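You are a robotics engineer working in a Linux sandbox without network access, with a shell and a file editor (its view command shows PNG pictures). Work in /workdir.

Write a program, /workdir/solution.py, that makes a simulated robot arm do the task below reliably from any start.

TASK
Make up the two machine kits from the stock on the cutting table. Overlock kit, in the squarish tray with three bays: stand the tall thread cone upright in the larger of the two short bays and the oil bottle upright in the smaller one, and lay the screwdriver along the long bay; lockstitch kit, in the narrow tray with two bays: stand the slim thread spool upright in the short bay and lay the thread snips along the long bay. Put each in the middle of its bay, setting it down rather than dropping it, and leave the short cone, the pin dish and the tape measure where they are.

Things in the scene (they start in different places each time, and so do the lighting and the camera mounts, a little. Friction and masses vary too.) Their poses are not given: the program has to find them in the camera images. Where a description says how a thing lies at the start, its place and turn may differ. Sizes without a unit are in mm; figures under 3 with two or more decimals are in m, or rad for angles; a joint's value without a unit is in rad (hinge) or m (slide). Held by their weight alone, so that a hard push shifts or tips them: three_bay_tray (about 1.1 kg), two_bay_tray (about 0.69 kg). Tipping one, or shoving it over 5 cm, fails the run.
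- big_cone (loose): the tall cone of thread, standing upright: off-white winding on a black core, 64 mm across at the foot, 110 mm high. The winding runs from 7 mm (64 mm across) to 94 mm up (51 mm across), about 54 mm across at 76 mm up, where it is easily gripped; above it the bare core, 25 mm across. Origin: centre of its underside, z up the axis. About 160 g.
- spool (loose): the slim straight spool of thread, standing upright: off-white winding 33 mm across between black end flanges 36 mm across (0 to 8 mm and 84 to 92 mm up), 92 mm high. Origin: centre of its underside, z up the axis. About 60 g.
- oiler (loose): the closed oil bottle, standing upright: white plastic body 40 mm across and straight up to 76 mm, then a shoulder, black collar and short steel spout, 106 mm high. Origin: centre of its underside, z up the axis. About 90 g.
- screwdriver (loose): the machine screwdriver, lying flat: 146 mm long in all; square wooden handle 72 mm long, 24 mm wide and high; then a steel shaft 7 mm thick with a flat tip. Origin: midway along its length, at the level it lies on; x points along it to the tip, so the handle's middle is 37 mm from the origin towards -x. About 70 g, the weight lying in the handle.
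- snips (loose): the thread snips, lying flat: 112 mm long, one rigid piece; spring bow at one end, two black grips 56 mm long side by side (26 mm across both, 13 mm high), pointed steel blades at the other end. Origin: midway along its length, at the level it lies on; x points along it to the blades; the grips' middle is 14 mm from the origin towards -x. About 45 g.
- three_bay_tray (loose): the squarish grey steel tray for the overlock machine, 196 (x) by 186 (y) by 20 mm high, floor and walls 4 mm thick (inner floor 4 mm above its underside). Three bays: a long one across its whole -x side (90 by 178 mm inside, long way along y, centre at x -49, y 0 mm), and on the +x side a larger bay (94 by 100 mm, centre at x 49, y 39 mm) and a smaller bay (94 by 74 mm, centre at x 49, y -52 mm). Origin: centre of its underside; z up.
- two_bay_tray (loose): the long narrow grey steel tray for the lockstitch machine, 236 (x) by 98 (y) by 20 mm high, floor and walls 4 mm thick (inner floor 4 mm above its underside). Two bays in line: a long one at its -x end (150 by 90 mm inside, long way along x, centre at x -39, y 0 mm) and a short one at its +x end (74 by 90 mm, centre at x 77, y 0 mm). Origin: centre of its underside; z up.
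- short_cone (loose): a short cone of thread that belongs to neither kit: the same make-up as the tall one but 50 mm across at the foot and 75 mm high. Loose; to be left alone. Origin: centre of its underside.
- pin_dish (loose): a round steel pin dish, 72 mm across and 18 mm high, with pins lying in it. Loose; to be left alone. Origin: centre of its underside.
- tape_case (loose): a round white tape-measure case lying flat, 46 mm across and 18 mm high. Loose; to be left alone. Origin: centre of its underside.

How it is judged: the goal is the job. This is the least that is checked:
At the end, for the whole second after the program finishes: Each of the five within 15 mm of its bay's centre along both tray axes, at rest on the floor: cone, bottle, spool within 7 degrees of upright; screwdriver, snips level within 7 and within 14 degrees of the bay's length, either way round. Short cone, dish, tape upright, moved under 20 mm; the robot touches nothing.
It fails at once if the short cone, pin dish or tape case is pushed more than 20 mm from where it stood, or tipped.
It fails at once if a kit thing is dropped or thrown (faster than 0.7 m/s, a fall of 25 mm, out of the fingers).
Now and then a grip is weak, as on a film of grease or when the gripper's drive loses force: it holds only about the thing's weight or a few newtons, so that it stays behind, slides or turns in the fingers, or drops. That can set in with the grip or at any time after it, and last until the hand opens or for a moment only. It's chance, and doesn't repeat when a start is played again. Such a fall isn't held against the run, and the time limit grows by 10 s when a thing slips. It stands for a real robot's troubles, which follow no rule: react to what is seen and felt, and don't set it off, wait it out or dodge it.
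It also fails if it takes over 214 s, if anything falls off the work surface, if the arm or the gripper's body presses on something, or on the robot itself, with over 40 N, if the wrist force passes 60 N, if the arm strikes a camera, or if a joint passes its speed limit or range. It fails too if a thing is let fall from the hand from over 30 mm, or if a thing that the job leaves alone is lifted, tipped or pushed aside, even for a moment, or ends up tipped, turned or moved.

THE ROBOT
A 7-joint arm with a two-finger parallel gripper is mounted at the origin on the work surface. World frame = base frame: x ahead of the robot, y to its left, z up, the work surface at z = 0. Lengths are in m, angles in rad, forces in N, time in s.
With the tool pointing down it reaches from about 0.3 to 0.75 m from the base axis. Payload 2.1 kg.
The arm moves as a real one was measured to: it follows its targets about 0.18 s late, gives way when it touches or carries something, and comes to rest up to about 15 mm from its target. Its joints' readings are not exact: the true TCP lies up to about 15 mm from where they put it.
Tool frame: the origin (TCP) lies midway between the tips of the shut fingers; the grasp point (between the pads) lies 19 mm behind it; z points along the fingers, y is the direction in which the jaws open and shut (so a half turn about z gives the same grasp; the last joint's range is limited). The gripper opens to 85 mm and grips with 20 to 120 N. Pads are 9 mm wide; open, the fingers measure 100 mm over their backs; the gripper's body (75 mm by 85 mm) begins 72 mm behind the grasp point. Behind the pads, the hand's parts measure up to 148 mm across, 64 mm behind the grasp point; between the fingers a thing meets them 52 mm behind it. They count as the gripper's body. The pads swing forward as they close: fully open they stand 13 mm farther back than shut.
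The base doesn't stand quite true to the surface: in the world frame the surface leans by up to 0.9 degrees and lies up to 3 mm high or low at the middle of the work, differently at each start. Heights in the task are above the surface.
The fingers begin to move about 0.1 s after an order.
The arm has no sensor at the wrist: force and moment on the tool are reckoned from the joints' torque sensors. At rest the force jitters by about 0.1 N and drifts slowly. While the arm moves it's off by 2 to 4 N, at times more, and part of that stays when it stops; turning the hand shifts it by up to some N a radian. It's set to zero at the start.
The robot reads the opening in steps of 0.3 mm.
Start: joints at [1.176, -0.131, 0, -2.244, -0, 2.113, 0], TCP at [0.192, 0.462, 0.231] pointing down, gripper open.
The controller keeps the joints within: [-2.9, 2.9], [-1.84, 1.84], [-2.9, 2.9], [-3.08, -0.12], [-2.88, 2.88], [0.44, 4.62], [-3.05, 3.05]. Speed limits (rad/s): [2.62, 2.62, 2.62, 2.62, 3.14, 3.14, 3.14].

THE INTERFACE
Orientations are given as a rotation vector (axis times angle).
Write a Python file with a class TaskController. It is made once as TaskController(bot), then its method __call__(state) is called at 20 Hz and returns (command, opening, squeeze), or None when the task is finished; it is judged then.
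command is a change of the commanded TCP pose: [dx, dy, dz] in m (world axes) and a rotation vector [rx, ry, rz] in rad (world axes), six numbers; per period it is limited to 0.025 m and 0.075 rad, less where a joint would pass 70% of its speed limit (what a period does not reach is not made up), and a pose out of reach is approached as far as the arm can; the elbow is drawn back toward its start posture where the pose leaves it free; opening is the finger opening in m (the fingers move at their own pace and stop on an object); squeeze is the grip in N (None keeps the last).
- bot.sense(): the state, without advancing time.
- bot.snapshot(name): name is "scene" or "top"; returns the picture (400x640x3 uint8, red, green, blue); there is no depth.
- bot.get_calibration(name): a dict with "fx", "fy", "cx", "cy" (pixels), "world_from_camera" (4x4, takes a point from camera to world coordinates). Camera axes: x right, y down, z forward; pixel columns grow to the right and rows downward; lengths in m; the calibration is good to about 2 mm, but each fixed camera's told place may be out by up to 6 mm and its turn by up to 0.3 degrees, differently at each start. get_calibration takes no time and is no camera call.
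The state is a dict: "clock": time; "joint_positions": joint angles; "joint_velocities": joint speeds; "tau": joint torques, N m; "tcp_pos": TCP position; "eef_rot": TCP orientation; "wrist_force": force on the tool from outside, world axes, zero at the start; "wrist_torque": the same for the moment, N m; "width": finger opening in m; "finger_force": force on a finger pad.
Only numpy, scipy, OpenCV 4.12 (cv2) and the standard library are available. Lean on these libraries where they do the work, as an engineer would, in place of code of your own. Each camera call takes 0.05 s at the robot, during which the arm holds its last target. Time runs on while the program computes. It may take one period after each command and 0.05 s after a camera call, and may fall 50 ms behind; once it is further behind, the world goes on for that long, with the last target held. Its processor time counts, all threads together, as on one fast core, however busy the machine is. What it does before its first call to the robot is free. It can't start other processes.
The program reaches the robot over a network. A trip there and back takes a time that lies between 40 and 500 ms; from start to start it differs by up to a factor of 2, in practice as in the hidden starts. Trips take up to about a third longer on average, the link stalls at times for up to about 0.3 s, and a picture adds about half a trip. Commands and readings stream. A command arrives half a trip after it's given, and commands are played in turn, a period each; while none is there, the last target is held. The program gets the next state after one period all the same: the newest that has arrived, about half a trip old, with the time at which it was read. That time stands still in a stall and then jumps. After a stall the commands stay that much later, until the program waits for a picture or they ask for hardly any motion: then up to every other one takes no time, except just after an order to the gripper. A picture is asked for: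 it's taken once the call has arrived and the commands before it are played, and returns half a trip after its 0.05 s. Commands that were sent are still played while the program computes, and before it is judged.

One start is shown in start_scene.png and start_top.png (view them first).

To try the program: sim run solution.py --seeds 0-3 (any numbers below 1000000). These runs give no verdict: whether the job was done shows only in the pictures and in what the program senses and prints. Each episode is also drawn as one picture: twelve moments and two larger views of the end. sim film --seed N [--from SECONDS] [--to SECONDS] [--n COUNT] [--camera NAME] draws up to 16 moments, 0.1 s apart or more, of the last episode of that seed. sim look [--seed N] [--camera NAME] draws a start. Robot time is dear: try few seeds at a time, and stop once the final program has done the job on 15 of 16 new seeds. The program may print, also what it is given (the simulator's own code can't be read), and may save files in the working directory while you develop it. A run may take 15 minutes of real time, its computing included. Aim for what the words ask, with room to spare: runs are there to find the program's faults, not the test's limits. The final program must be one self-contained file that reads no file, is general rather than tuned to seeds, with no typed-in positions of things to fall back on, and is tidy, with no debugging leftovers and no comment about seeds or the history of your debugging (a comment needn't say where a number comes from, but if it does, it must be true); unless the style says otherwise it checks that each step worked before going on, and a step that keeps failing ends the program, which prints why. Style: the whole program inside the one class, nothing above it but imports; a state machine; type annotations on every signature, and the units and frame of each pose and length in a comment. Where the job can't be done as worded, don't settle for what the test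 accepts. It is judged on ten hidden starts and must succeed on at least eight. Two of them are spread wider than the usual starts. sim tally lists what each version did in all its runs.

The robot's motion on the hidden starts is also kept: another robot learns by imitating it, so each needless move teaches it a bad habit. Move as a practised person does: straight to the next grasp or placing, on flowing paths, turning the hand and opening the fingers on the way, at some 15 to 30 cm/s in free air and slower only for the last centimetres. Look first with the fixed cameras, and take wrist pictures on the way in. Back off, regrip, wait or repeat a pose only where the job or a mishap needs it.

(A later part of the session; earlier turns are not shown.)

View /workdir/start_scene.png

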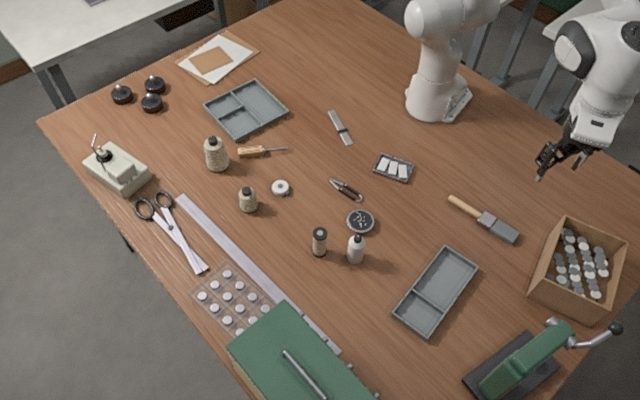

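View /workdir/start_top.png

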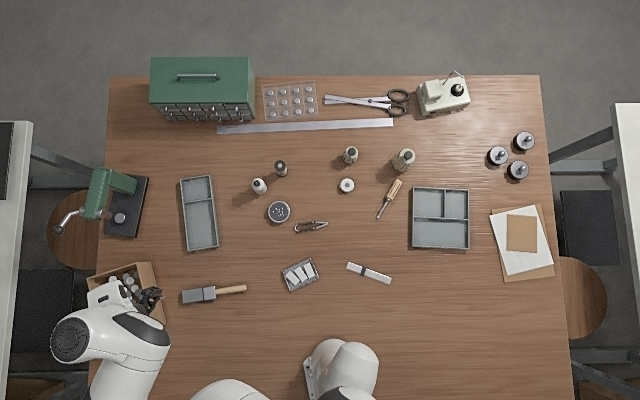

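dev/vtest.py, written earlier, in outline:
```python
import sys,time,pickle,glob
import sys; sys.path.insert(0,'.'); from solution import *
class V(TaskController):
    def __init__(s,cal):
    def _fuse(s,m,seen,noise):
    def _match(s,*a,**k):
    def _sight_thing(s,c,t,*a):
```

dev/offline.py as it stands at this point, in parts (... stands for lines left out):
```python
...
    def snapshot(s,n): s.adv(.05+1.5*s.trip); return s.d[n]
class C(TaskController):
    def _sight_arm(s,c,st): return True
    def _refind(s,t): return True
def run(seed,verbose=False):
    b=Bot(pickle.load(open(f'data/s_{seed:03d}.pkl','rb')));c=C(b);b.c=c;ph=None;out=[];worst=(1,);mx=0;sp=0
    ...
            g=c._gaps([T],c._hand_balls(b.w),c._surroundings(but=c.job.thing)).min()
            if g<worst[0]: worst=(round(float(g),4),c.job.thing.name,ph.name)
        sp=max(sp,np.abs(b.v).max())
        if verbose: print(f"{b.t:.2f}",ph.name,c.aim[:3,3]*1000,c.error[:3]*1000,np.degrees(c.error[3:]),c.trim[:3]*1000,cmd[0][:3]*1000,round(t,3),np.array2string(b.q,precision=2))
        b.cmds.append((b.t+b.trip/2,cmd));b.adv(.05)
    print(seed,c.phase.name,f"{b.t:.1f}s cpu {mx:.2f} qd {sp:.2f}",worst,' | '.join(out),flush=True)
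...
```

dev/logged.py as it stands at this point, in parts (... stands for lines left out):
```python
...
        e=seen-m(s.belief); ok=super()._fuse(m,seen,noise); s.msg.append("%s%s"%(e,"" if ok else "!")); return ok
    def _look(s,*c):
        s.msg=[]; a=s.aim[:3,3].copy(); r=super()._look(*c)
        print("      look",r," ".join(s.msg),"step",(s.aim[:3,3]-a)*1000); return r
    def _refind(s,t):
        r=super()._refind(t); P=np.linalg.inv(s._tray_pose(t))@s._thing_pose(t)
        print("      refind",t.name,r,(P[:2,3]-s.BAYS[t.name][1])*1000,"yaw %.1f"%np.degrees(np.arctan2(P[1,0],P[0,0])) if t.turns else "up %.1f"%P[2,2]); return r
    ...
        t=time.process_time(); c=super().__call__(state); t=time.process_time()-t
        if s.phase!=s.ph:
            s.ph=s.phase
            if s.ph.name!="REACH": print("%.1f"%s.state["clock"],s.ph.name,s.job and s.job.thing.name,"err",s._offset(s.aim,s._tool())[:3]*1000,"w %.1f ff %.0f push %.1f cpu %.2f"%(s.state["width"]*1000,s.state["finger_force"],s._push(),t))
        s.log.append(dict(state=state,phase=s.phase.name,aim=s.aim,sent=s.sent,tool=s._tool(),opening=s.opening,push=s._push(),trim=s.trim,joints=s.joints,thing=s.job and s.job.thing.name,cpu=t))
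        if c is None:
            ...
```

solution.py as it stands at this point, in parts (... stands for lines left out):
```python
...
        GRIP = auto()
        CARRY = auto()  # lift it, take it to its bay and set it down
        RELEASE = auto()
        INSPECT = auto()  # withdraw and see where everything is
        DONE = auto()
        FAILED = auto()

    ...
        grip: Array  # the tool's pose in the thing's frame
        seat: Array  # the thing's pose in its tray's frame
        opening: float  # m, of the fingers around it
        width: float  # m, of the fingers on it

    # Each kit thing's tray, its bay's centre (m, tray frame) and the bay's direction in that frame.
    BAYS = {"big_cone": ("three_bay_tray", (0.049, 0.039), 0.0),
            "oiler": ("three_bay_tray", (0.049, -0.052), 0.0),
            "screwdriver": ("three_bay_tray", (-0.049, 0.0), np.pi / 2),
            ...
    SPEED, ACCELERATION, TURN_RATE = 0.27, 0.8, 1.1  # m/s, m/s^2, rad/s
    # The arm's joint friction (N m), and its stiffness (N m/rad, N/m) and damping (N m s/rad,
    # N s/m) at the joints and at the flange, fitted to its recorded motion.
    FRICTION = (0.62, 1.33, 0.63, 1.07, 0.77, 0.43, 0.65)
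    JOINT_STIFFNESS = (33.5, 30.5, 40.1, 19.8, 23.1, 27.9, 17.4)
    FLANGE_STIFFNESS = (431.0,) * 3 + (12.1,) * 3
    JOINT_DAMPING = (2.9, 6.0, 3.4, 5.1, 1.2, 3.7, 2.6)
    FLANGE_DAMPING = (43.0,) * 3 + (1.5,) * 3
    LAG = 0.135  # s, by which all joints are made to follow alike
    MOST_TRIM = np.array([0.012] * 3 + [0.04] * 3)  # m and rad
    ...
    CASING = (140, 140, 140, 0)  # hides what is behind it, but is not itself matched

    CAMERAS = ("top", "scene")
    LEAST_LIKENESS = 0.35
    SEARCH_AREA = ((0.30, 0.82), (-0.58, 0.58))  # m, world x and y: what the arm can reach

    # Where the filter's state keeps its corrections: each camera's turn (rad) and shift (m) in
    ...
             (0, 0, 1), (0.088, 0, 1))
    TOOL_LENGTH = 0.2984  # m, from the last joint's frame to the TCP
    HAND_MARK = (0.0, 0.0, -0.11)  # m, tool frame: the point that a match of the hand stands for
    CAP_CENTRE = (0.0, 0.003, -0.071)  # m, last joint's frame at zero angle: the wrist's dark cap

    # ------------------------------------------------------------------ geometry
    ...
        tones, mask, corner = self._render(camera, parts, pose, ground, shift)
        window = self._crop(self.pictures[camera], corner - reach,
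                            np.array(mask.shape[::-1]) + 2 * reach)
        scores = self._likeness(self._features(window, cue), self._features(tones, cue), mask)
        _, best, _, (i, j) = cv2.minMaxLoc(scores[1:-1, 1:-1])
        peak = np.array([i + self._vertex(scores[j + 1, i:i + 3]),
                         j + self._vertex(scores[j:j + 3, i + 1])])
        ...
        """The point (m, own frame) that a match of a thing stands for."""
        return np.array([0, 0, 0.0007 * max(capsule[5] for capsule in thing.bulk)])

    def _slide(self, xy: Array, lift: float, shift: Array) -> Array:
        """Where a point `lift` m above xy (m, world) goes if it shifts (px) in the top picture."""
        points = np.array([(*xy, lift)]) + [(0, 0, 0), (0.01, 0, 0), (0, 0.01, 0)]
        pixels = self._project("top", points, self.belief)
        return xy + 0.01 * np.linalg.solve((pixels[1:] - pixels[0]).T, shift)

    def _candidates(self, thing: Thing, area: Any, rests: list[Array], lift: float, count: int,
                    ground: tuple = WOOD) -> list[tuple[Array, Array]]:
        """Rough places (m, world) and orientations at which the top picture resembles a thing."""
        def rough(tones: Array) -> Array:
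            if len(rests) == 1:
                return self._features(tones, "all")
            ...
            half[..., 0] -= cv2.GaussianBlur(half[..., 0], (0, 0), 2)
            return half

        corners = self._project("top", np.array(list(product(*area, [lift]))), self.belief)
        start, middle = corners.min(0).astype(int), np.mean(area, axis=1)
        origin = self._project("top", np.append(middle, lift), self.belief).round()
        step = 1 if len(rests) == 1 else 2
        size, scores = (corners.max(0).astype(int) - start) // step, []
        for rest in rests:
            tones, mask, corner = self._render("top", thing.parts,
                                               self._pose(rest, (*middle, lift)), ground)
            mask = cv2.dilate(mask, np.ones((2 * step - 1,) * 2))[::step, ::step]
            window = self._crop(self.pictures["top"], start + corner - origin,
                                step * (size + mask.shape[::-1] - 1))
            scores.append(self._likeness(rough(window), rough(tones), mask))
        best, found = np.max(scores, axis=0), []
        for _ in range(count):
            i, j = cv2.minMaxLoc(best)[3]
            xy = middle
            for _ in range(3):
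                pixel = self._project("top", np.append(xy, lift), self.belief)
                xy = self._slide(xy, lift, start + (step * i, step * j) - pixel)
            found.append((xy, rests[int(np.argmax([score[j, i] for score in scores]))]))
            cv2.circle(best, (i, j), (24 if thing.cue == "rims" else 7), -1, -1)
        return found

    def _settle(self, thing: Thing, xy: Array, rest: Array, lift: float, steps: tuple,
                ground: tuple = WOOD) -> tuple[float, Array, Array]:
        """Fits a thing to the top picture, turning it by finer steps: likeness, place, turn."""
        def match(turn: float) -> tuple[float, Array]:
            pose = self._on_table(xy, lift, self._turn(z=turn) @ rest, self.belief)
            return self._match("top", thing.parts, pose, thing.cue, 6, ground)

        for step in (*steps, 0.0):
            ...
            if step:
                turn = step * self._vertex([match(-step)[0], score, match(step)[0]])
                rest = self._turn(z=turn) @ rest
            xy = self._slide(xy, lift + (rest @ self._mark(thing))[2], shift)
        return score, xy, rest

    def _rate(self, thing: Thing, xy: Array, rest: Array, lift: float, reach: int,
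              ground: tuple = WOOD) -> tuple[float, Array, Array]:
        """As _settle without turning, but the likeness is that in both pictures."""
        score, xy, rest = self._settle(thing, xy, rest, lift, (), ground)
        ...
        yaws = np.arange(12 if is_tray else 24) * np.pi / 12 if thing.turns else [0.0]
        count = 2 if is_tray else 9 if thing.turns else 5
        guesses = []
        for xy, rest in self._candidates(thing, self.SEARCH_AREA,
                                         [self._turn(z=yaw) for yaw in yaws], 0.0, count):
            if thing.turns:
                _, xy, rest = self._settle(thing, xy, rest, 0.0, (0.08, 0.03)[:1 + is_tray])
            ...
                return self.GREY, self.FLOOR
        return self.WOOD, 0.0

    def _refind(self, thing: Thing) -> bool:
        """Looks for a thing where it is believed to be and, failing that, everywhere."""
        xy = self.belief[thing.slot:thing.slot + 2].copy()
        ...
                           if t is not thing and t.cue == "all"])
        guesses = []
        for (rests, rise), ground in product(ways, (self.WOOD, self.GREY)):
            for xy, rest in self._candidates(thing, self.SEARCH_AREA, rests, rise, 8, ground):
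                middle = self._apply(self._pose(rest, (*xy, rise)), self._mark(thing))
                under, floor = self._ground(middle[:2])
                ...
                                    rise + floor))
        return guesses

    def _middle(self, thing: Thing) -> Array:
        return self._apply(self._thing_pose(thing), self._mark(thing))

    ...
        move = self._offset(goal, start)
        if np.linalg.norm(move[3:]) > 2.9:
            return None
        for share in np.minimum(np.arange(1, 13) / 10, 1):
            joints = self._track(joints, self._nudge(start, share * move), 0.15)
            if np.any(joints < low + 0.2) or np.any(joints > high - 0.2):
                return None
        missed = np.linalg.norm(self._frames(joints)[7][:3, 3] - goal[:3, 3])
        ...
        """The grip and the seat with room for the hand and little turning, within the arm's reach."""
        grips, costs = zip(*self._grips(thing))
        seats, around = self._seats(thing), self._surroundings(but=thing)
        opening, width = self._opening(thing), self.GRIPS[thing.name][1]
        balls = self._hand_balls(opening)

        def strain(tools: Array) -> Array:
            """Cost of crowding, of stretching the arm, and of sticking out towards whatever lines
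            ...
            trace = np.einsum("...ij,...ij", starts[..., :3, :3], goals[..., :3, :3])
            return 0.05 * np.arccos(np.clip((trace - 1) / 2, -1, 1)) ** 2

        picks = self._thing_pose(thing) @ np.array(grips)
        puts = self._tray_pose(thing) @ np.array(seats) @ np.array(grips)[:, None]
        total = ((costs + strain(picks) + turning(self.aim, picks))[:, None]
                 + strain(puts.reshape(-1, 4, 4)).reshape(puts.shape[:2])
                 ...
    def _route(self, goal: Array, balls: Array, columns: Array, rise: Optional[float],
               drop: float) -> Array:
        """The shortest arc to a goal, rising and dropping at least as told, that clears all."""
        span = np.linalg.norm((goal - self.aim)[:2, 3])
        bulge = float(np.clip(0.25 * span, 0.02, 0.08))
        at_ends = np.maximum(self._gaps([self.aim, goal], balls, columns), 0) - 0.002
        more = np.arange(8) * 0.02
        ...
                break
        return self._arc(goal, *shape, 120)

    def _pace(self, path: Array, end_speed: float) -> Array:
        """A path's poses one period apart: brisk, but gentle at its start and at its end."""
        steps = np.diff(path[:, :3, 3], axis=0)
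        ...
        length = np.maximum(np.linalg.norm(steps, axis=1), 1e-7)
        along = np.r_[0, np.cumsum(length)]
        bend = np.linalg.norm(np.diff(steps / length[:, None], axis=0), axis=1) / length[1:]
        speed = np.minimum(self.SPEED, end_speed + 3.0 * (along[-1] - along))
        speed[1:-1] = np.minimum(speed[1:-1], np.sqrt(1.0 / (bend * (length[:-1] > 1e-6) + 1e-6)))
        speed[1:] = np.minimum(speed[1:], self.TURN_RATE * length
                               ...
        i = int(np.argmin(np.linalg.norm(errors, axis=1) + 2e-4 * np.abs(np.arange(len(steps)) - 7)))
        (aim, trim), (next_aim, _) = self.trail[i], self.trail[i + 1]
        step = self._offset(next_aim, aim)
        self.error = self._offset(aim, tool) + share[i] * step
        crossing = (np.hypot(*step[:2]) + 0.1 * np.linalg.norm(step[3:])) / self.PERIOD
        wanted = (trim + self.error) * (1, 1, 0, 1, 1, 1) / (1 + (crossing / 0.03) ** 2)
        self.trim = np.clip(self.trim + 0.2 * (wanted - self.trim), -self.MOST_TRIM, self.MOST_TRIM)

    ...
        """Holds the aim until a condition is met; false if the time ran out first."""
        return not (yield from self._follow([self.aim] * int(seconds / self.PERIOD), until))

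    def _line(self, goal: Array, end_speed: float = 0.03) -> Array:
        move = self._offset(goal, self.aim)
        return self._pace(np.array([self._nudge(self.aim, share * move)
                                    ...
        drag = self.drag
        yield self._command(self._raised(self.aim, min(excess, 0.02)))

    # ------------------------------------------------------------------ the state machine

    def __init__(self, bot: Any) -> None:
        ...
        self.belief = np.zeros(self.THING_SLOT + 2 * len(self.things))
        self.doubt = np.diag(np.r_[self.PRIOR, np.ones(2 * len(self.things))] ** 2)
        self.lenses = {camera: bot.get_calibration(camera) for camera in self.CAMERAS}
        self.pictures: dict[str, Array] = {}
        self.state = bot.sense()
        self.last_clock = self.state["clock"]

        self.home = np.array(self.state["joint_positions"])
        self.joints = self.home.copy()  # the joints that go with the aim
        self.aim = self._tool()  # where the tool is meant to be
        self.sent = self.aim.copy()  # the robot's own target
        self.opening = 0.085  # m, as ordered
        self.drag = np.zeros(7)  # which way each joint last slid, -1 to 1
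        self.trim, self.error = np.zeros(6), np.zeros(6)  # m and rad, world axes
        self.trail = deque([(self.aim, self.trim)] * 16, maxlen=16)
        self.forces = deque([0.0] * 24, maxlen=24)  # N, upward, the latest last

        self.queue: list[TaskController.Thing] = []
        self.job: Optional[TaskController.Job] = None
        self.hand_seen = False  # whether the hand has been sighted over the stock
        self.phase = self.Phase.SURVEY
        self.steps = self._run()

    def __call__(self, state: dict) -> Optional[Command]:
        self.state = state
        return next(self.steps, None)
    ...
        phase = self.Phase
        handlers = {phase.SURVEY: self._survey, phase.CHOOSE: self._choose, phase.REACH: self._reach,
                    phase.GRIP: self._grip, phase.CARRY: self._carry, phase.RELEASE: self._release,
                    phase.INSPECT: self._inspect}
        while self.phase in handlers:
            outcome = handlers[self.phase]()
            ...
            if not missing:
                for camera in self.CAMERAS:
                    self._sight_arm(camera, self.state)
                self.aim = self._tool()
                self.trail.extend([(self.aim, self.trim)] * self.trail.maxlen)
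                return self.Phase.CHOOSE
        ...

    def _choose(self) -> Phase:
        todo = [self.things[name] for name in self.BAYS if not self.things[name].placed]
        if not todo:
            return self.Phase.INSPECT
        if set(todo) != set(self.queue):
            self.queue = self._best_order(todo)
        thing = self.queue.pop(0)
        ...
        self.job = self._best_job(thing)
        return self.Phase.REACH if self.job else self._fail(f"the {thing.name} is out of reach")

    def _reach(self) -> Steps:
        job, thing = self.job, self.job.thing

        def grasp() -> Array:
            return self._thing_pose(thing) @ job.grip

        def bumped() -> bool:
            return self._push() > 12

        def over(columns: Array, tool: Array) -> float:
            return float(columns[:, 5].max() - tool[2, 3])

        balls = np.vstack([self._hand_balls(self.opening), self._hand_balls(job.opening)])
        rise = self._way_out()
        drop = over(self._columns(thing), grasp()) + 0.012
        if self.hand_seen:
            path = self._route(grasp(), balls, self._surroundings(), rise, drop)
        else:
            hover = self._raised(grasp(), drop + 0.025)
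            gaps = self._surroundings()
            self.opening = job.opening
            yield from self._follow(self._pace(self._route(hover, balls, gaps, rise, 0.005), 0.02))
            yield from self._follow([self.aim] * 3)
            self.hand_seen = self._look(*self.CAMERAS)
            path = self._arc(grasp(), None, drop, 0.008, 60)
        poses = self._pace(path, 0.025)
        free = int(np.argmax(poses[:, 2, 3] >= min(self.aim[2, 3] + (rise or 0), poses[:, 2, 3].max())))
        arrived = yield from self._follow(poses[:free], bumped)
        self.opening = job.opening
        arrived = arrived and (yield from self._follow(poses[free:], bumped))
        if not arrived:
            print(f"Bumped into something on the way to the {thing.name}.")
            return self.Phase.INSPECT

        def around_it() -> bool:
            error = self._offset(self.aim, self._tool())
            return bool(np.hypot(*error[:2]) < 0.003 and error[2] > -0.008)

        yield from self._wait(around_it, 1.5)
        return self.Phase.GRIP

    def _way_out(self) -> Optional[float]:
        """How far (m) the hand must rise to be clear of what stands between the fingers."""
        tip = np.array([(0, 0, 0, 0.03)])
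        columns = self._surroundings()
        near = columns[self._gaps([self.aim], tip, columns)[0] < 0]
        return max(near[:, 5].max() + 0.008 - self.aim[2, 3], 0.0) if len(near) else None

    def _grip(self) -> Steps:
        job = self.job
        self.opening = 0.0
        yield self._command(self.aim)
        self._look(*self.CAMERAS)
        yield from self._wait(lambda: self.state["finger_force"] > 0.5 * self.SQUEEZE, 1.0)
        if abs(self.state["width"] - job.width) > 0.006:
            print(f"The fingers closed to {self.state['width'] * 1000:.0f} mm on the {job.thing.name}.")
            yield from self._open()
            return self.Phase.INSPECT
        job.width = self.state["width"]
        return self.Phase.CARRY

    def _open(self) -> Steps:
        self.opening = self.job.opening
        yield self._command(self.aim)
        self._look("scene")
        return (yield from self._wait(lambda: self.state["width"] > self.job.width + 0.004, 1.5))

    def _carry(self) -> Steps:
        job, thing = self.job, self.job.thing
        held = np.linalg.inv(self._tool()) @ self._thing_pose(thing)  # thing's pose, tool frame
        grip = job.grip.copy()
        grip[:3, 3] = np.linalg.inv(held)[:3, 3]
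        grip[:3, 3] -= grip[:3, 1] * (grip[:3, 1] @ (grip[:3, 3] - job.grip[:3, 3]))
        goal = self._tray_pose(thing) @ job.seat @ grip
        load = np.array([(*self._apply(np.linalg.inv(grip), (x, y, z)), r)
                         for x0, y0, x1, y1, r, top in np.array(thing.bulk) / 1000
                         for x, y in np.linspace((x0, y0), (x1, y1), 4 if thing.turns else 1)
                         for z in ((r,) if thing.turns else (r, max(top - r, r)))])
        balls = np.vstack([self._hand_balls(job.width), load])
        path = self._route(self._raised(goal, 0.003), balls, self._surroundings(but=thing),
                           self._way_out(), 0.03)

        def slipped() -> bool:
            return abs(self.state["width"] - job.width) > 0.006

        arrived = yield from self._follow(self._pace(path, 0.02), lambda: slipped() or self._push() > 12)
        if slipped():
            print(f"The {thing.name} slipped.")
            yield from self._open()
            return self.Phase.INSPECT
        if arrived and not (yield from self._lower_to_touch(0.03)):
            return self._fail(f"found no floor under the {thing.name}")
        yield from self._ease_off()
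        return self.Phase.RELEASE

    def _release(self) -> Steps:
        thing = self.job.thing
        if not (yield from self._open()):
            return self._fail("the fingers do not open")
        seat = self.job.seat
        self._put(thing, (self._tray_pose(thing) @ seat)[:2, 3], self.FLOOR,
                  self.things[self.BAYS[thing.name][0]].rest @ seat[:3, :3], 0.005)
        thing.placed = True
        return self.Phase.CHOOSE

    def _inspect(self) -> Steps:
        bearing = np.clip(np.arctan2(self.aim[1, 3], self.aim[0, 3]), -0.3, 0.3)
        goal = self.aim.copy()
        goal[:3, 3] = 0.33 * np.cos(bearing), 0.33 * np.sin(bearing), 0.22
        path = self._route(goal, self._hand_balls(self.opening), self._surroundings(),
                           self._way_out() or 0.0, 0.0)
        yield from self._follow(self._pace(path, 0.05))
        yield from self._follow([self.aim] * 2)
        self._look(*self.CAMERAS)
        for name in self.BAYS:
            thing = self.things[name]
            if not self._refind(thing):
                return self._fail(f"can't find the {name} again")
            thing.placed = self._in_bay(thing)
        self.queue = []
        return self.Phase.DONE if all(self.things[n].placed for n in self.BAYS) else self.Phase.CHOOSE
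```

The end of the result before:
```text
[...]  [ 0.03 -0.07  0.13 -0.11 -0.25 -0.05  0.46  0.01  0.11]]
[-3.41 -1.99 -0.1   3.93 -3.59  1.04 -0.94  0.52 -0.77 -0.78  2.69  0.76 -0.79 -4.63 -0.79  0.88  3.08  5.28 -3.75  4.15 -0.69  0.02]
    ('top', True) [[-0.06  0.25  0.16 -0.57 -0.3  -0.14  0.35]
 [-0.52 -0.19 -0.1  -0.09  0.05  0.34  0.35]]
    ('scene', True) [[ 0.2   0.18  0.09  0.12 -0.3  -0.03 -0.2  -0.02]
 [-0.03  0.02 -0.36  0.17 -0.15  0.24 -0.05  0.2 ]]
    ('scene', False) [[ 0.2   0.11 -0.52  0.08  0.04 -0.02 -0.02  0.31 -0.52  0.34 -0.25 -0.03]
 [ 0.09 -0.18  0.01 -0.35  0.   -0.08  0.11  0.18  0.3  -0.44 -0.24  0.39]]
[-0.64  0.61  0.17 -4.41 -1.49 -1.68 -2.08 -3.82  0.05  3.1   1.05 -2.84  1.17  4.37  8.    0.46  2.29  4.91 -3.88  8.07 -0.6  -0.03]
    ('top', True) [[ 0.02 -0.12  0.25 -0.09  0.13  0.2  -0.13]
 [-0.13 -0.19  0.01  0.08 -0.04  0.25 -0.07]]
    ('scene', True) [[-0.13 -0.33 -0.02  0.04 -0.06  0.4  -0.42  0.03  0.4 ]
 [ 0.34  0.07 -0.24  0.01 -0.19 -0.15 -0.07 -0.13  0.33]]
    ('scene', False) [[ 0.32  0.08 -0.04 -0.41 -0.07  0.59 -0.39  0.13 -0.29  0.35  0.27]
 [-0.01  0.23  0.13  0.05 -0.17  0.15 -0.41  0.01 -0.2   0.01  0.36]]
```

```bash
cd /workdir; export OPENBLAS_NUM_THREADS=1; python3 - <<'E'
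s=open('solution.py').read()
def rep(a,b,n=1):
    global s
    assert s.count(a)==n,(s.count(a),a)
    s=s.replace(a,b)
rep("FRICTION = (0.62, 1.33, 0.63, 1.07, 0.77, 0.43, 0.65)","FRICTION = (0.69, 1.34, 0.66, 1.15, 0.83, 0.43, 0.49)")
rep("(33.5, 30.5, 40.1, 19.8, 23.1, 27.9, 17.4)","(32.8, 32.3, 40.6, 22.1, 27.9, 25.7, 10.9)")
rep("(431.0,) * 3 + (12.1,) * 3","(415.0,) * 3 + (12.2,) * 3")
rep("(2.9, 6.0, 3.4, 5.1, 1.2, 3.7, 2.6)","(4.4, 5.9, 4.0, 5.7, 2.4, 2.4, 1.6)")
rep("(43.0,) * 3 + (1.5,) * 3","(34.5,) * 3 + (1.4,) * 3")
rep("CAP_CENTRE = (0.0, 0.003, -0.071)","CAP_CENTRE = (0.0, 0.0025, -0.071)")
rep('''        scores = self._likeness(self._features(window, cue), self._features(tones, cue), mask)
''','''        plain = tones[0, 0]
        scores = self._likeness(self._features(window - plain, cue),
                                self._features(tones - plain, cue), mask)
''')
rep("scores.append(self._likeness(rough(window), rough(tones), mask))","scores.append(self._likeness(rough(window - tones[0, 0]), rough(tones - tones[0, 0]), mask))")
open('solution.py','w').write(s)
E
cp data/plant2.npy data/plant.npy
cat > dev/t12.py <<'E'
import sys; sys.path.insert(0,'dev')
from vtest import *
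for f in sorted(glob.glob('data/r_*.pkl')):
    d=pickle.load(open(f,'rb')); v=V(d['cal']); s=d['shots'][0]
    P0={n:v._digest(s[n]) for n in v.CAMERAS}; v.pictures=P0; v._survey_table(); s=d['shots'][-1]; P1={n:v._digest(s[n]) for n in v.CAMERAS}
    out=f
    for name in v.BAYS:
        t=v.things[name]; r=[]
        for P in(P1,P0):
            v.pictures=P; best=[]
            for seat in v._seats(t)[:2]:
                T=v._tray_pose(t)@seat; best.append([v._match(c,t.parts,T,'all',5,v.GREY)[0] for c in v.CAMERAS])
            r.append(np.array(max(best,key=sum)))
        v.pictures=P1; r.append(np.array([v._match(c,t.parts,v._thing_pose(t),'all',5)[0] for c in v.CAMERAS]))
        out+=f" | {name[:3]} {r[0]} {r[1]} {r[2]}"
    print(out)
E
python3 dev/t12.py
```

```text
data/r_328042.pkl | big [0.64 0.55] [0.1  0.03] [0.03 0.01] | oil [0.55 0.47] [0.16 0.02] [0.07 0.03] | scr [0.51 0.4 ] [0.03 0.02] [-0.01  0.02] | spo [0.5  0.64] [0.1  0.06] [0.08 0.05] | sni [0.51 0.56] [0.01 0.02] [0.07 0.05]
data/r_610055.pkl | big [0.54 0.64] [0.11 0.06] [0.05 0.03] | oil [0.55 0.5 ] [0.15 0.12] [0.04 0.06] | scr [0.49 0.66] [0.05 0.06] [0.05 0.03] | spo [0.56 0.61] [0.06 0.05] [0.03 0.02] | sni [0.56 0.66] [-0.01  0.05] [0.05 0.06]
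```

```bash
cd /workdir; export OPENBLAS_NUM_THREADS=1; python3 - <<'E'
s=open('solution.py').read()
def rep(a,b,n=1):
    global s
    assert s.count(a)==n,(s.count(a),a)
    s=s.replace(a,b)
def between(a,b,new):
    global s
    i=s.index(a); j=s.index(b,i) if b else len(s); s=s[:i]+new+s[j:]
rep('''        INSPECT = auto()  # withdraw and see where everything is
''','''        INSPECT = auto()  # see whether the things in doubt are where they should be
        SEARCH = auto()  # withdraw and find everything again
''')
rep('''        width: float  # m, of the fingers on it
''','''        width: float  # m, of the fingers on it
        slipped: bool = False
        delivered: bool = False  # whether it has been brought to its bay
''')
rep("    LEAST_LIKENESS = 0.35\n","    LEAST_LIKENESS, SURE_LIKENESS = 0.35, 0.43\n")
between("    def _slide(","    def _candidates",'''    def _slide(self, camera: str, xy: Array, height: float, shift: Array) -> Array:
        """Where a point at xy and a height (m, world) goes if it shifts (px) in a picture."""
        points = np.array([(*xy, height)]) + [(0, 0, 0), (0.01, 0, 0), (0, 0.01, 0)]
        pixels = self._project(camera, points, self.belief)
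        return xy + 0.01 * np.linalg.solve((pixels[1:] - pixels[0]).T, shift)

''')
rep("xy = self._slide(xy, lift, start","xy = self._slide(\"top\", xy, lift, start")
rep('''                ground: tuple = WOOD) -> tuple[float, Array, Array]:
        """Fits a thing to the top picture,''','''                ground: tuple = WOOD, camera: str = "top") -> tuple[float, Array, Array]:
        """Fits a thing to a picture,''')
rep('return self._match("top", thing.parts, pose, thing.cue, 6, ground)','return self._match(camera, thing.parts, pose, thing.cue, 6, ground)')
rep("xy = self._slide(xy, lift + (rest","xy = self._slide(camera, xy, lift + (rest")
between("    def _refind(","    def _middle",'''    def _confirm(self, thing: Thing, cameras: Any) -> bool:
        """Whether a camera shows a thing about where it is believed to be; if so, refines that."""
        start = self._thing_pose(thing)[:2, 3]
        ground = self.WOOD if thing.cue == "rims" else self._ground(start)[0]
        steps = (0.08, 0.04) if thing.turns or thing.rest[2, 2] < 0.5 else ()
        for camera in cameras:
            score, xy, rest = self._settle(thing, start, thing.rest, thing.lift, steps, ground, camera)
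            if score > self.SURE_LIKENESS:
                self._put(thing, xy, thing.lift, rest, 0.003)
                return self._sight_thing(camera, thing, ground)
        return False

    def _refind(self, thing: Thing) -> bool:
        """Looks everywhere for a thing that has fallen or been knocked, upright or on its side."""
        spins = [self._turn(z=yaw) for yaw in np.arange(24) * np.pi / 12]
        ways = [(spins, 0.0)]  # orientations, and the height (m) of its origin above the ground
        if not thing.turns:
            taper = 0.075 if thing.name == "big_cone" else 0.0
            lying = [spin @ self._turn(y=np.pi / 2 + taper) for spin in spins]
            ways = [([np.eye(3)], 0.0), (lying, thing.bulk[0][4] / 1000)]
        others = np.array([self._middle(t) for t in self.things.values()
                           if t is not thing and t.cue == "all"])
        changed = np.linalg.norm(cv2.blur(self.pictures["top"] - self.first_picture, (3, 3)), axis=2)
        changed = cv2.blur(changed, (9, 9)) > 0.12
        guesses = []
        for (rests, rise), ground in product(ways, (self.WOOD, self.GREY)):
            for xy, rest in self._candidates(thing, rests, rise, 7, ground, changed):
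                middle = self._apply(self._pose(rest, (*xy, rise)), self._mark(thing))
                under, floor = self._ground(middle[:2])
                if np.hypot(*(others - middle)[:, :2].T).min() > 0.02:
                    steps = (0.1, 0.05) if len(rests) > 1 else ()
                    _, xy, rest = self._settle(thing, xy, rest, rise + floor, steps, under)
                    guesses.append((*self._rate(thing, xy, rest, rise + floor, 4, under),
                                    rise + floor, under))
        score, *guess = max(guesses, key=lambda g: g[0], default=(0.0,))
        if score > self.LEAST_LIKENESS:
            self._adopt(thing, *guess)
        return score > self.LEAST_LIKENESS

''')
rep('''    def _candidates(self, thing: Thing, area: Any, rests: list[Array], lift: float, count: int,
                    ground: tuple = WOOD) -> list[tuple[Array, Array]]:
        """Rough places (m, world) and orientations at which the top picture resembles a thing."""
''','''    def _candidates(self, thing: Thing, rests: list[Array], lift: float, count: int,
                    ground: tuple = WOOD, where: Optional[Array] = None) -> list[tuple[Array, Array]]:
        """Rough places (m, world) and orientations at which the top picture resembles a thing.

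        `where` is a mask of the pixels at which the thing's middle may lie.
        """
''')
rep('''        corners = self._project("top", np.array(list(product(*area, [lift]))), self.belief)
        start, middle = corners.min(0).astype(int), np.mean(area, axis=1)
''','''        corners = self._project("top", np.array([*product(*self.SEARCH_AREA, [lift])]), self.belief)
        start, middle = corners.min(0).astype(int), np.array(self.TABLE_MIDDLE)
''')
between('''            tones, mask, corner = self._render("top", thing.parts,
''',"        best, found =",'''            pose = self._pose(rest, (*middle, lift))
            tones, mask, corner = self._render("top", thing.parts, pose, ground)
            mask = cv2.dilate(mask, np.ones((2 * step - 1,) * 2))[::step, ::step]
            window = self._crop(self.pictures["top"], start + corner - origin,
                                step * (size + mask.shape[::-1] - 1))
            score = self._likeness(rough(window - tones[0, 0]), rough(tones - tones[0, 0]), mask)
            if where is not None:
                mark = self._project("top", self._apply(pose, self._mark(thing)), self.belief)
                score *= self._crop(np.uint8(where), start + mark - origin, step * size)[::step, ::step]
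            scores.append(score)
''')
rep('''self._candidates(thing, self.SEARCH_AREA,
                                         [self._turn(z=yaw) for yaw in yaws], 0.0, count):''','''self._candidates(thing, [self._turn(z=yaw) for yaw in yaws], 0.0, count):''')
rep('''        for share in np.minimum(np.arange(1, 13) / 10, 1):
            joints = self._track(joints, self._nudge(start, share * move), 0.15)
''','''        for share in np.minimum(np.arange(1, 33) / 20, 1):
            joints = self._track(joints, self._nudge(start, share * move), 0.06)
''')
rep('''        opening, width = self._opening(thing), self.GRIPS[thing.name][1]
        balls = self._hand_balls(opening)
''','''        picks = self._thing_pose(thing) @ np.array(grips)
        opening, width = self._opening(thing), self.GRIPS[thing.name][1]
        room = self._gaps(picks, self._hand_balls(opening), around).min(axis=1)
        if room[np.array(costs) == min(costs)].max() < 0.012:
            opening = width + 0.015
        balls = self._hand_balls(opening)
''')
rep('''        picks = self._thing_pose(thing) @ np.array(grips)
        puts =''','''        puts =''')
rep('''        span = np.linalg.norm((goal - self.aim)[:2, 3])
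''','''        table = min(self._on_table(p[:2, 3], 0, np.eye(3), self.belief)[2, 3] for p in (self.aim, goal))
        columns = np.vstack([columns, (0, 0, 0, 0, 2, table)])
        span = np.linalg.norm((goal - self.aim)[:2, 3])
''')
rep("def _pace(self, path: Array, end_speed: float) -> Array:","def _pace(self, path: Array, end_speed: float, top_speed: float = SPEED) -> Array:")
rep("np.minimum(self.SPEED, end_speed","np.minimum(top_speed, end_speed")
rep("        self.error = self._offset(aim, tool) + share[i] * step\n","        error = self._offset(aim, tool) + share[i] * step\n")
rep("(trim + self.error)","(trim + error)")
rep("self.trim, self.error = np.zeros(6), np.zeros(6)  #","self.trim = np.zeros(6)  #")
between("    def _line(","    # ------------------------------------------------------------------ the state machine",'''    def _line(self, goal: Array, end_speed: float, top_speed: float = SPEED) -> Array:
        """Poses, one period apart, straight to a goal; speeds in m/s."""
        move = self._offset(goal, self.aim)
        return self._pace(np.array([self._nudge(self.aim, share * move)
                                    for share in np.linspace(0, 1, 30)]), end_speed, top_speed)

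    def _brake(self) -> Steps:
        step = self._offset(self.trail[-1][0], self.trail[-2][0])
        for share in (0.7, 0.4, 0.15):
            yield self._command(self._nudge(self.aim, share * step))

    def _bumped(self) -> bool:
        return self._push() > 12

    def _way_out(self) -> Optional[float]:
        """How far (m) the hand must rise to clear what is between the fingers; None if nothing is."""
        columns = self._surroundings()
        near = columns[self._gaps([self.aim], np.array([(0, 0, 0, 0.03)]), columns)[0] < 0]
        return max(near[:, 5].max() + 0.008 - self.aim[2, 3], 0.0) if len(near) else None

    def _ease_off(self) -> Steps:
        """Takes the aim back up if the tool has been stopped well above it, so as not to press."""
        excess = self._tool()[2, 3] - self.aim[2, 3]
        if excess > 0.007:
            yield from self._follow(self._line(self._raised(self.aim, excess - 0.003), 0.1))

    def _open(self) -> Steps:
        """Opens the fingers, looking at the hand meanwhile; false if they stay shut."""
        width, self.opening = self.state["width"], self.job.opening
        yield self._command(self.aim)
        self._look("scene")
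        wanted = min(max(width, self.job.width) + 0.004, self.opening - 0.002)
        return (yield from self._wait(lambda: self.state["width"] > wanted, 1.5))

    def _slipping(self) -> bool:
        return (abs(self.state["width"] - self.job.width) > 0.003
                or self.state["finger_force"] < 0.3 * self.SQUEEZE)

    def _lost(self) -> bool:
        return self.state["width"] < 0.002

    def _take_to(self, goal: Array, hang: float, stop: Callable[[], bool]) -> Steps:
        """Carries the load to just above a tool pose, allowing for it to hang `hang` m lower."""
        thing, grip = self.job.thing, np.linalg.inv(self.job.grip)
        load = np.array([(*self._apply(grip, (x, y, z)), r)
                         for x0, y0, x1, y1, r, top in np.array(thing.bulk) / 1000
                         for x, y in np.linspace((x0, y0), (x1, y1), 5 if thing.turns else 1)
                         for z in ((r,) if thing.turns else (r, max(top - r, r)))])
        sagging = load - (*goal[2, :3] * hang, 0)
        balls = np.vstack([self._hand_balls(self.job.width), load, sagging])
        path = self._route(self._raised(goal, hang + 0.002), balls, self._surroundings(but=thing),
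                           hang if hang else self._way_out(), 0.005 if hang else 0.03)
        return (yield from self._follow(self._pace(path, 0.02), stop))

    def _set_down(self, goal: Array) -> Steps:
        """Lowers the load until it rests on something; `goal` is the tool's pose when it should."""
        def resting() -> bool:
            frames, height = self._frames(self.state["joint_positions"]), self._tool()[2, 3]
            sinking = -self._jacobian(frames, frames[7][:3, 3])[2] @ self.state["joint_velocities"]
            firmly = self._push() > (7.0 if height > goal[2, 3] + 0.008 else 1.5)
            return self._lost() or (firmly and abs(sinking) < 0.01 and height > self.aim[2, 3] + 0.002)

        # A weak grip lets the load slide up unfelt; it is on the floor by the last depth anyway.
        for depth, speed in ((-0.002, 0.035), (0.005, 0.02), (0.009, 0.02)):
            target = self._raised(goal, -depth)
            if target[2, 3] < self.aim[2, 3] - 0.001:
                if not (yield from self._follow(self._line(target, 0.02, speed), resting)):
                    break
            if depth > 0 and (yield from self._wait(resting, 0.4)):
                break
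        yield from self._ease_off()

''')
rep('''        self.pictures: dict[str, Array] = {}
''','''        self.pictures: dict[str, Array] = {}  # the latest of each camera, as tones
        self.first_picture = np.zeros(0)  # the top camera's
''')
rep('''        self.hand_seen = False''','''        self.unchecked: list[TaskController.Thing] = []  # set down, but not yet seen in place
        self.amiss = False  # whether one of those was not seen where it should have been
        self.hand_seen = False''')
rep("phase.INSPECT: self._inspect}","phase.INSPECT: self._inspect, phase.SEARCH: self._search}")
rep('''                self.aim = self._tool()
                self.trail''','''                self.first_picture, self.aim = self.pictures["top"], self._tool()
                self.trail''')
rep('''        if not todo:
            return self.Phase.INSPECT
''','')
between("    def _reach(self)",None,'''    def _reach(self) -> Steps:
        job, thing = self.job, self.job.thing

        def grasp() -> Array:
            return self._thing_pose(thing) @ job.grip

        def around_it() -> bool:
            error = self._offset(self.aim, self._tool())
            return bool(np.hypot(*error[:2]) < 0.003 and error[2] > -0.008)

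        drop = self._columns(thing)[:, 5].max() + 0.012 - grasp()[2, 3]
        hover = 0.0 if self.hand_seen else drop + 0.025
        balls = np.vstack([self._hand_balls(self.opening), self._hand_balls(job.opening)])
        rise = self._way_out()
        poses = self._pace(self._route(self._raised(grasp(), hover), balls, self._surroundings(),
                                       rise, 0.005 if hover else drop), 0.025)
        clear = int(np.argmax(poses[:, 2, 3] > self.aim[2, 3] + rise)) if rise else 0
        arrived = yield from self._follow(poses[:clear], self._bumped)
        if arrived:
            self.opening = job.opening
            arrived = yield from self._follow(poses[clear:], self._bumped)
        if arrived and hover:  # the joint readings can't be trusted until the hand has been seen
            yield from self._follow([self.aim] * 3)
            self.hand_seen = self._look(*self.CAMERAS)
            poses = self._pace(self._arc(grasp(), None, drop, 0.008, 60), 0.025)
            arrived = yield from self._follow(poses, self._bumped)
        if arrived:
            yield from self._wait(around_it, 1.5)
        yield from self._ease_off()
        if np.linalg.norm((self._tool() - grasp())[:3, 3]) > 0.016:
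            print(f"Could not get the fingers around the {thing.name}.")
            return self.Phase.SEARCH
        return self.Phase.GRIP

    def _grip(self) -> Steps:
        job, thing = self.job, self.job.thing
        for _ in range(2):
            self.opening = 0.0
            yield self._command(self.aim)
            self._look(*self.CAMERAS)
            firm = yield from self._wait(lambda: self.state["finger_force"] > self.SQUEEZE / 2, 0.7)
            width = self.state["width"]
            if firm and abs(width - job.width) < 0.007:
                job.width = width
                self._check_placed()
                return self.Phase.CARRY
            print(f"Bad grip on the {thing.name}: {width * 1000:.0f} mm, "
                  f"{self.state['finger_force']:.0f} N.")
            if not (yield from self._open()):
                return self._fail("the fingers do not open")
            if abs(width - job.width) >= 0.007:
                break
        return self.Phase.INSPECT

    def _check_placed(self) -> None:
        """Looks in the latest pictures for the things set down before, where the arm allows."""
        for thing in list(self.unchecked):
            cameras = [c for c in self.CAMERAS if self._in_view(c, self._middle(thing))]
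            if self._confirm(thing, cameras):
                self.unchecked.remove(thing)
                thing.placed = self._in_bay(thing)
            elif "top" in cameras:
                self.amiss = True

    def _carry(self) -> Steps:
        job, thing = self.job, self.job.thing
        source, tool = self.aim, self._tool()
        # The thing sits where the tool stood when it closed, but centred between the jaws.
        missed = (np.linalg.inv(self._thing_pose(thing)) @ tool - job.grip)[:3, 3]
        job.grip[:3, 3] += missed - job.grip[:3, 1] * (missed @ job.grip[:3, 1])
        goal = self._tray_pose(thing) @ job.seat @ job.grip

        def distance(pose: Array) -> float:
            return float(np.linalg.norm((pose - self.aim)[:2, 3]))

        def troubled() -> bool:
            return self._slipping() or self._bumped()

        job.delivered = True
        if not (yield from self._take_to(goal, 0.0, troubled)):
            print(f"The {thing.name} {'slipped' if self._slipping() else 'met something'}.")
            job.slipped = True
            if not self._bumped() and self.aim[2, 3] > goal[2, 3] + 0.02:
                yield from self._brake()
            job.delivered = distance(goal) <= distance(source)
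            goal = goal if job.delivered else source
            if distance(goal) > 0.01:
                yield from self._take_to(goal, 0.045, self._lost)
        if not self._lost():
            yield from self._set_down(goal)
        if self._lost():
            print(f"Lost the {thing.name}.")
            job.slipped, job.delivered = True, job.delivered and distance(goal) < 0.01
        return self.Phase.RELEASE

    def _release(self) -> Steps:
        job, thing = self.job, self.job.thing
        if not (yield from self._open()):
            return self._fail("the fingers do not open")
        if job.delivered:
            rest = self.things[self.BAYS[thing.name][0]].rest @ job.seat[:3, :3]
            self._put(thing, (self._tray_pose(thing) @ job.seat)[:2, 3], self.FLOOR, rest, 0.005)
            thing.placed = True
            self.unchecked.append(thing)
        if self.amiss:
            return self.Phase.SEARCH
        return self.Phase.INSPECT if job.slipped or self._all_placed() else self.Phase.CHOOSE

    def _all_placed(self) -> bool:
        return all(self.things[name].placed for name in self.BAYS)

    def _inspect(self) -> Steps:
        """Lifts the hand off the last thing and looks at it; at the end, at all five."""
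        rise = self._columns(self.job.thing)[:, 5].max() + 0.08 - self.aim[2, 3]
        if rise > 0.005:
            yield from self._follow(self._line(self._raised(self.aim, rise), 0.04))
        yield from self._follow([self.aim] * 3)
        self._look(*self.CAMERAS)
        for thing in map(self.things.get, self.BAYS) if self._all_placed() else [self.job.thing]:
            cameras = ["top", "scene"] if self._in_view("top", self._middle(thing)) else ["scene"]
            if self._confirm(thing, cameras):
                thing.placed = self._in_bay(thing)
            elif thing is self.job.thing or thing in self.unchecked or "top" in cameras:
                return self.Phase.SEARCH
        return self.Phase.DONE if self._all_placed() else self.Phase.CHOOSE

    def _search(self) -> Steps:
        """Draws the arm back out of both cameras' way and finds every thing again."""
        side = np.sign(self.aim[1, 3]) or 1.0
        for bearing in (0.25 * side, -0.5 * side):
            yaw = np.arctan2(self.aim[1, 0], self.aim[0, 0])
            goal = self._pose(self._turn(z=yaw) @ self._turn(x=np.pi),
                              (0.33 * np.cos(bearing), 0.33 * np.sin(bearing), 0.22))
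            path = self._route(goal, self._hand_balls(self.opening), self._surroundings(),
                               max(0.12 - self.aim[2, 3], 0.0), 0.0)
            yield from self._follow(self._pace(path, 0.04))
            yield from self._follow([self.aim] * 3)
            self._look(*self.CAMERAS)
            moved = [t for t in self.things.values() if not self._confirm(t, ["top"])]
            missing = [t.name for t in moved if t.name in self.BAYS and not self._refind(t)]
            if not missing:
                for name in self.BAYS:
                    self.things[name].placed = self._in_bay(self.things[name])
                self.queue, self.unchecked, self.amiss = [], [], False
                return self.Phase.DONE if self._all_placed() else self.Phase.CHOOSE
        return self._fail(f"can't find the {' or the '.join(missing)} again")
''')
open('solution.py','w').write(s)
s=open('dev/offline.py').read()
s=s.replace("def _refind(s,t): return True","def _confirm(s,t,c): return True").replace("c.error[:3]*1000,np.degrees(c.error[3:]),","")
open('dev/offline.py','w').write(s)
s=open('dev/logged.py').read()
i=s.index("    def _refind"); j=s.index("    def __call__")
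s=s[:i]+'''    def _settle(s,*a,**k):
        r=super()._settle(*a,**k); s.lastscore=r[0]; return r
    def say(s,what,t,r):
        if t.name in s.BAYS:
            P=np.linalg.inv(s._tray_pose(t))@s._thing_pose(t)
            print("     ",what,t.name,r,"%.2f"%s.lastscore,(P[:2,3]-s.BAYS[t.name][1])*1000,"yaw %.1f"%np.degrees(np.arctan2(P[1,0],P[0,0])) if t.turns else "up %.1f"%P[2,2],s._thing_pose(t)[:2,3]*1000)
        elif not r: print("     ",what,t.name,r,"%.2f"%s.lastscore)
    def _refind(s,t):
        r=super()._refind(t); s.say("refind",t,r); return r
    def _confirm(s,t,c):
        r=super()._confirm(t,c)
        if not r or s.phase.name!="GRIP": s.say("confirm%s"%c,t,r)
        return r
'''+s[j:]
s=s.replace('''        print("      look"''','''        if not r or "!" in "".join(s.msg) or np.linalg.norm(s.aim[:3,3]-a)>.0015: print("      look"''').replace('''*1000); return r
    def _settle''','''*1000)
        return r
    def _settle''')
s=s.replace('if s.ph.name!="REACH":','if s.ph.name not in ("REACH","GRIP"):').replace("s._offset(s.aim,s._tool())[:3]*1000","s._offset(s.trail[-2][0],s._tool())[:3]*1000")
open('dev/logged.py','w').write(s)
E
python3 dev/offline.py | sort -n | cut -c1-210
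```

```text
0 DONE 43.9s cpu 0.03 qd 1.00 (0.0015, 'big_cone', 'REACH') oil 5.6s [-0.4 -1.8  3. ] 0.5 | scr 12.9s [-0.9  1.   0.4] 0.1 | sni 20.3s [-0.4 -0.9  1.8] 0.1 | big 28.2s [-0.9 -0.8  2.5] 0.3 | spo 37.1s [-1.   2.
1 DONE 39.9s cpu 0.06 qd 1.35 (0.0034, 'spool', 'REACH') sni 4.6s [-1.  -0.8  1.7] 0.2 | spo 11.3s [-1.1  0.8  2.5] 0.3 | oil 18.6s [-0.4  0.5  2.8] 0.5 | big 26.1s [ 0.1 -1.5  2.8] 0.3 | scr 33.3s [-0.2 -0.1  
2 DONE 41.2s cpu 0.04 qd 0.99 (0.0043, 'spool', 'REACH') oil 5.6s [-0.3 -2.4  3. ] 0.6 | scr 12.4s [-0.5  1.   0.6] 0.3 | sni 19.9s [-0.7  0.3  0.4] 0.7 | spo 27.0s [-0.7 -1.1  2.6] 0.3 | big 33.8s [-0.4 -1.8  
3 DONE 39.7s cpu 0.04 qd 1.21 (0.0016, 'screwdriver', 'REACH') sni 5.3s [-1.2 -0.2  1.7] 0.3 | spo 12.1s [-0.9  1.4  2.5] 0.4 | scr 18.6s [ 0.3 -0.7  0.3] 0.0 | big 26.0s [ 0.3 -0.2  2.7] 0.3 | oil 32.8s [ 0.  
4 DONE 42.2s cpu 0.04 qd 1.03 (0.0056, 'screwdriver', 'REACH') spo 5.7s [-0.2 -0.4  2.4] 0.2 | oil 13.4s [-0.6 -2.   2.7] 0.4 | sni 21.1s [-0.4  0.1  0.6] 0.3 | scr 28.5s [-0.3 -1.4  0.3] 0.3 | big 36.3s [0.9 0
5 DONE 39.7s cpu 0.04 qd 1.00 (0.0016, 'big_cone', 'REACH') sni 4.9s [-0.7 -1.7  0.2] 0.3 | big 11.0s [0.1 0.2 2.5] 0.2 | spo 18.1s [-0.3 -0.9  2.8] 0.2 | oil 25.9s [-0.   1.3  2.8] 0.3 | scr 33.8s [-1.2  0.5  
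6 DONE 41.3s cpu 0.04 qd 0.94 (0.0018, 'big_cone', 'REACH') spo 5.5s [-0.2 -0.9  2.4] 0.3 | oil 13.2s [ 0.1 -1.9  2.8] 0.3 | scr 19.9s [ 0.5 -1.2  0.3] 0.7 | sni 27.2s [-0.9  0.5  1.7] 0.1 | big 33.9s [ 0.4 -2.
7 DONE 39.5s cpu 0.06 qd 1.53 (0.0013, 'oiler', 'REACH') spo 5.0s [-0.  -1.4  2.8] 0.4 | sni 11.6s [-0.6  0.8  0.4] 0.2 | oil 18.6s [ 0.2 -0.1  2.8] 0.4 | big 26.8s [ 0.6 -0.7  2.9] 0.2 | scr 33.7s [-0.8 -1.3  
8 DONE 40.9s cpu 0.04 qd 1.00 (0.0019, 'big_cone', 'REACH') oil 5.4s [-0.  -1.1  2.7] 0.4 | scr 11.8s [ 0.5 -0.8  0.3] 0.0 | spo 18.8s [0.1 0.8 2.7] 0.2 | sni 26.1s [-0.5 -0.2  0.4] 0.1 | big 33.3s [ 0.1 -1.1  
9 DONE 40.7s cpu 0.04 qd 0.80 (0.0047, 'snips', 'REACH') spo 5.6s [-0.6 -1.8  2.8] 0.5 | sni 12.2s [-0.7  0.6  0.4] 0.8 | scr 18.8s [-0.2  0.9  0.5] 0.4 | big 25.7s [-0.3 -1.6  2.6] 0.3 | oil 33.3s [ 0.4 -1.3 -
10 DONE 43.9s cpu 0.03 qd 1.34 (0.0013, 'oiler', 'REACH') big 5.6s [-0.1 -0.6  2.4] 0.3 | spo 13.2s [0.4 0.1 2.8] 0.3 | sni 21.6s [-0.5  0.4  0.3] 0.1 | oil 29.2s [1.  0.6 2.8] 0.4 | scr 37.3s [-0.8  0.4  0.5] 
11 DONE 43.3s cpu 0.06 qd 1.46 (-0.0004, 'snips', 'CARRY') spo 6.0s [-0.1 -0.4  2.4] 0.2 | oil 13.4s [ 0.3 -1.4  2.7] 0.4 | scr 20.7s [-0.  -2.5  1.7] 0.7 | sni 28.7s [-0.9 -1.   3. ] 0.5 | big 35.7s [-0.2 -1.8
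12 DONE 42.7s cpu 0.04 qd 0.89 (0.0015, 'oiler', 'REACH') spo 5.8s [-0.2 -0.4  2.4] 0.2 | scr 13.1s [ 0.3 -0.3  0.2] 0.4 | big 20.8s [ 0.6 -0.6  2.8] 0.3 | sni 27.9s [-0.3  0.5  0.5] 0.9 | oil 35.4s [-0.2  1.3 
13 DONE 41.7s cpu 0.03 qd 1.40 (0.0016, 'oiler', 'REACH') spo 5.4s [-0.6 -1.   2.8] 0.4 | sni 12.5s [ 1.1 -1.9  0.3] 0.2 | oil 19.7s [ 0.9 -0.2  2.8] 0.4 | scr 28.0s [-0.2  1.5  1.8] 0.1 | big 35.3s [0.6 0.2 2.
14 DONE 43.4s cpu 0.04 qd 1.43 (0.0049, 'screwdriver', 'REACH') sni 5.4s [-1.3 -0.1  1.7] 0.3 | scr 12.5s [-0.7  0.2 -0.1] 0.2 | big 20.3s [-0.1 -0.7  2.6] 0.3 | spo 27.1s [-1.1 -1.9  2.6] 0.2 | oil 35.6s [-0.4
15 DONE 40.9s cpu 0.04 qd 0.94 (0.0041, 'spool', 'REACH') big 5.8s [-0.3 -1.1  2.4] 0.4 | scr 13.3s [-0.6  1.   0.5] 0.2 | oil 21.1s [0.  1.5 2.7] 0.3 | sni 28.0s [-0.1  0.7  1.8] 0.1 | spo 34.7s [-0.5 -0.8  2.
16 DONE 45.0s cpu 0.04 qd 1.12 (0.0016, 'oiler', 'REACH') big 5.7s [-0.  -0.4  2.4] 0.2 | spo 13.3s [0.3 0.6 2.7] 0.2 | scr 22.3s [-0.2  1.5  0.1] 0.2 | sni 30.4s [-0.6 -0.1  1.6] 0.1 | oil 37.4s [0.2 0.7 2.6] 
17 DONE 42.2s cpu 0.04 qd 1.08 (0.0049, 'snips', 'REACH') oil 5.4s [-0.4 -1.5  3. ] 0.4 | sni 12.1s [-0.2  0.1  1.8] 0.1 | scr 19.4s [-0.5  1.4  1.6] 0.8 | spo 27.2s [-0.2  1.5  2.7] 0.3 | big 34.2s [0.1 0.1 2.
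18 DONE 39.7s cpu 0.04 qd 1.31 (0.0049, 'snips', 'REACH') spo 5.7s [-0.4 -1.6  2.6] 0.4 | sni 12.4s [ 0.6 -0.9  1.7] 0.8 | scr 18.9s [-0.3 -1.5  1.4] 0.4 | big 26.2s [ 0.  -0.9  2.7] 0.3 | oil 32.9s [-0.3 -2.4 
19 DONE 41.5s cpu 0.04 qd 0.88 (0.0052, 'snips', 'REACH') big 6.1s [-0.1 -0.4  2.4] 0.2 | scr 13.0s [-1.  -0.2  0.3] 0.2 | oil 20.3s [-0.1 -1.8  2.8] 0.3 | spo 28.2s [-0.2  0.8  2.8] 0.2 | sni 35.6s [-0.4  0.7 
20 DONE 43.3s cpu 0.03 qd 1.40 (0.0063, 'snips', 'REACH') big 5.8s [-0.8 -2.3  2.9] 0.6 | spo 12.6s [-1.  -2.8  2.6] 0.5 | oil 20.9s [-0.1  1.1  2.8] 0.3 | scr 29.5s [-0.2  1.7  1.9] 0.1 | sni 36.9s [-0.8 -0.7 
21 DONE 43.9s cpu 0.03 qd 1.16 (0.0028, 'screwdriver', 'REACH') spo 5.6s [-0.7 -1.5  2.9] 0.4 | scr 13.6s [-1.3 -1.2  0.3] 0.3 | oil 21.3s [-0.2  0.6  2.8] 0.5 | big 28.7s [0.  0.7 2.8] 0.4 | sni 36.9s [-0.2 -0
22 DONE 39.3s cpu 0.04 qd 1.35 (0.0041, 'spool', 'REACH') sni 5.2s [-1.2 -1.2  0.5] 0.3 | spo 11.6s [-0.7  1.3  2.2] 0.5 | big 18.3s [-0.5  0.5  2.7] 0.2 | scr 25.7s [-0.3  0.7  0.4] 1.0 | oil 32.6s [-0.4 -3.1 
23 DONE 41.7s cpu 0.04 qd 1.15 (0.0054, 'screwdriver', 'INSPECT') big 5.8s [-0.4 -1.5  2.6] 0.4 | sni 14.4s [-0.3 -0.6  0.5] 0.4 | spo 21.2s [-0.6  0.   2.6] 0.4 | oil 27.4s [-0.9 -1.7  2.7] 0.3 | scr 35.3s [-0
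```

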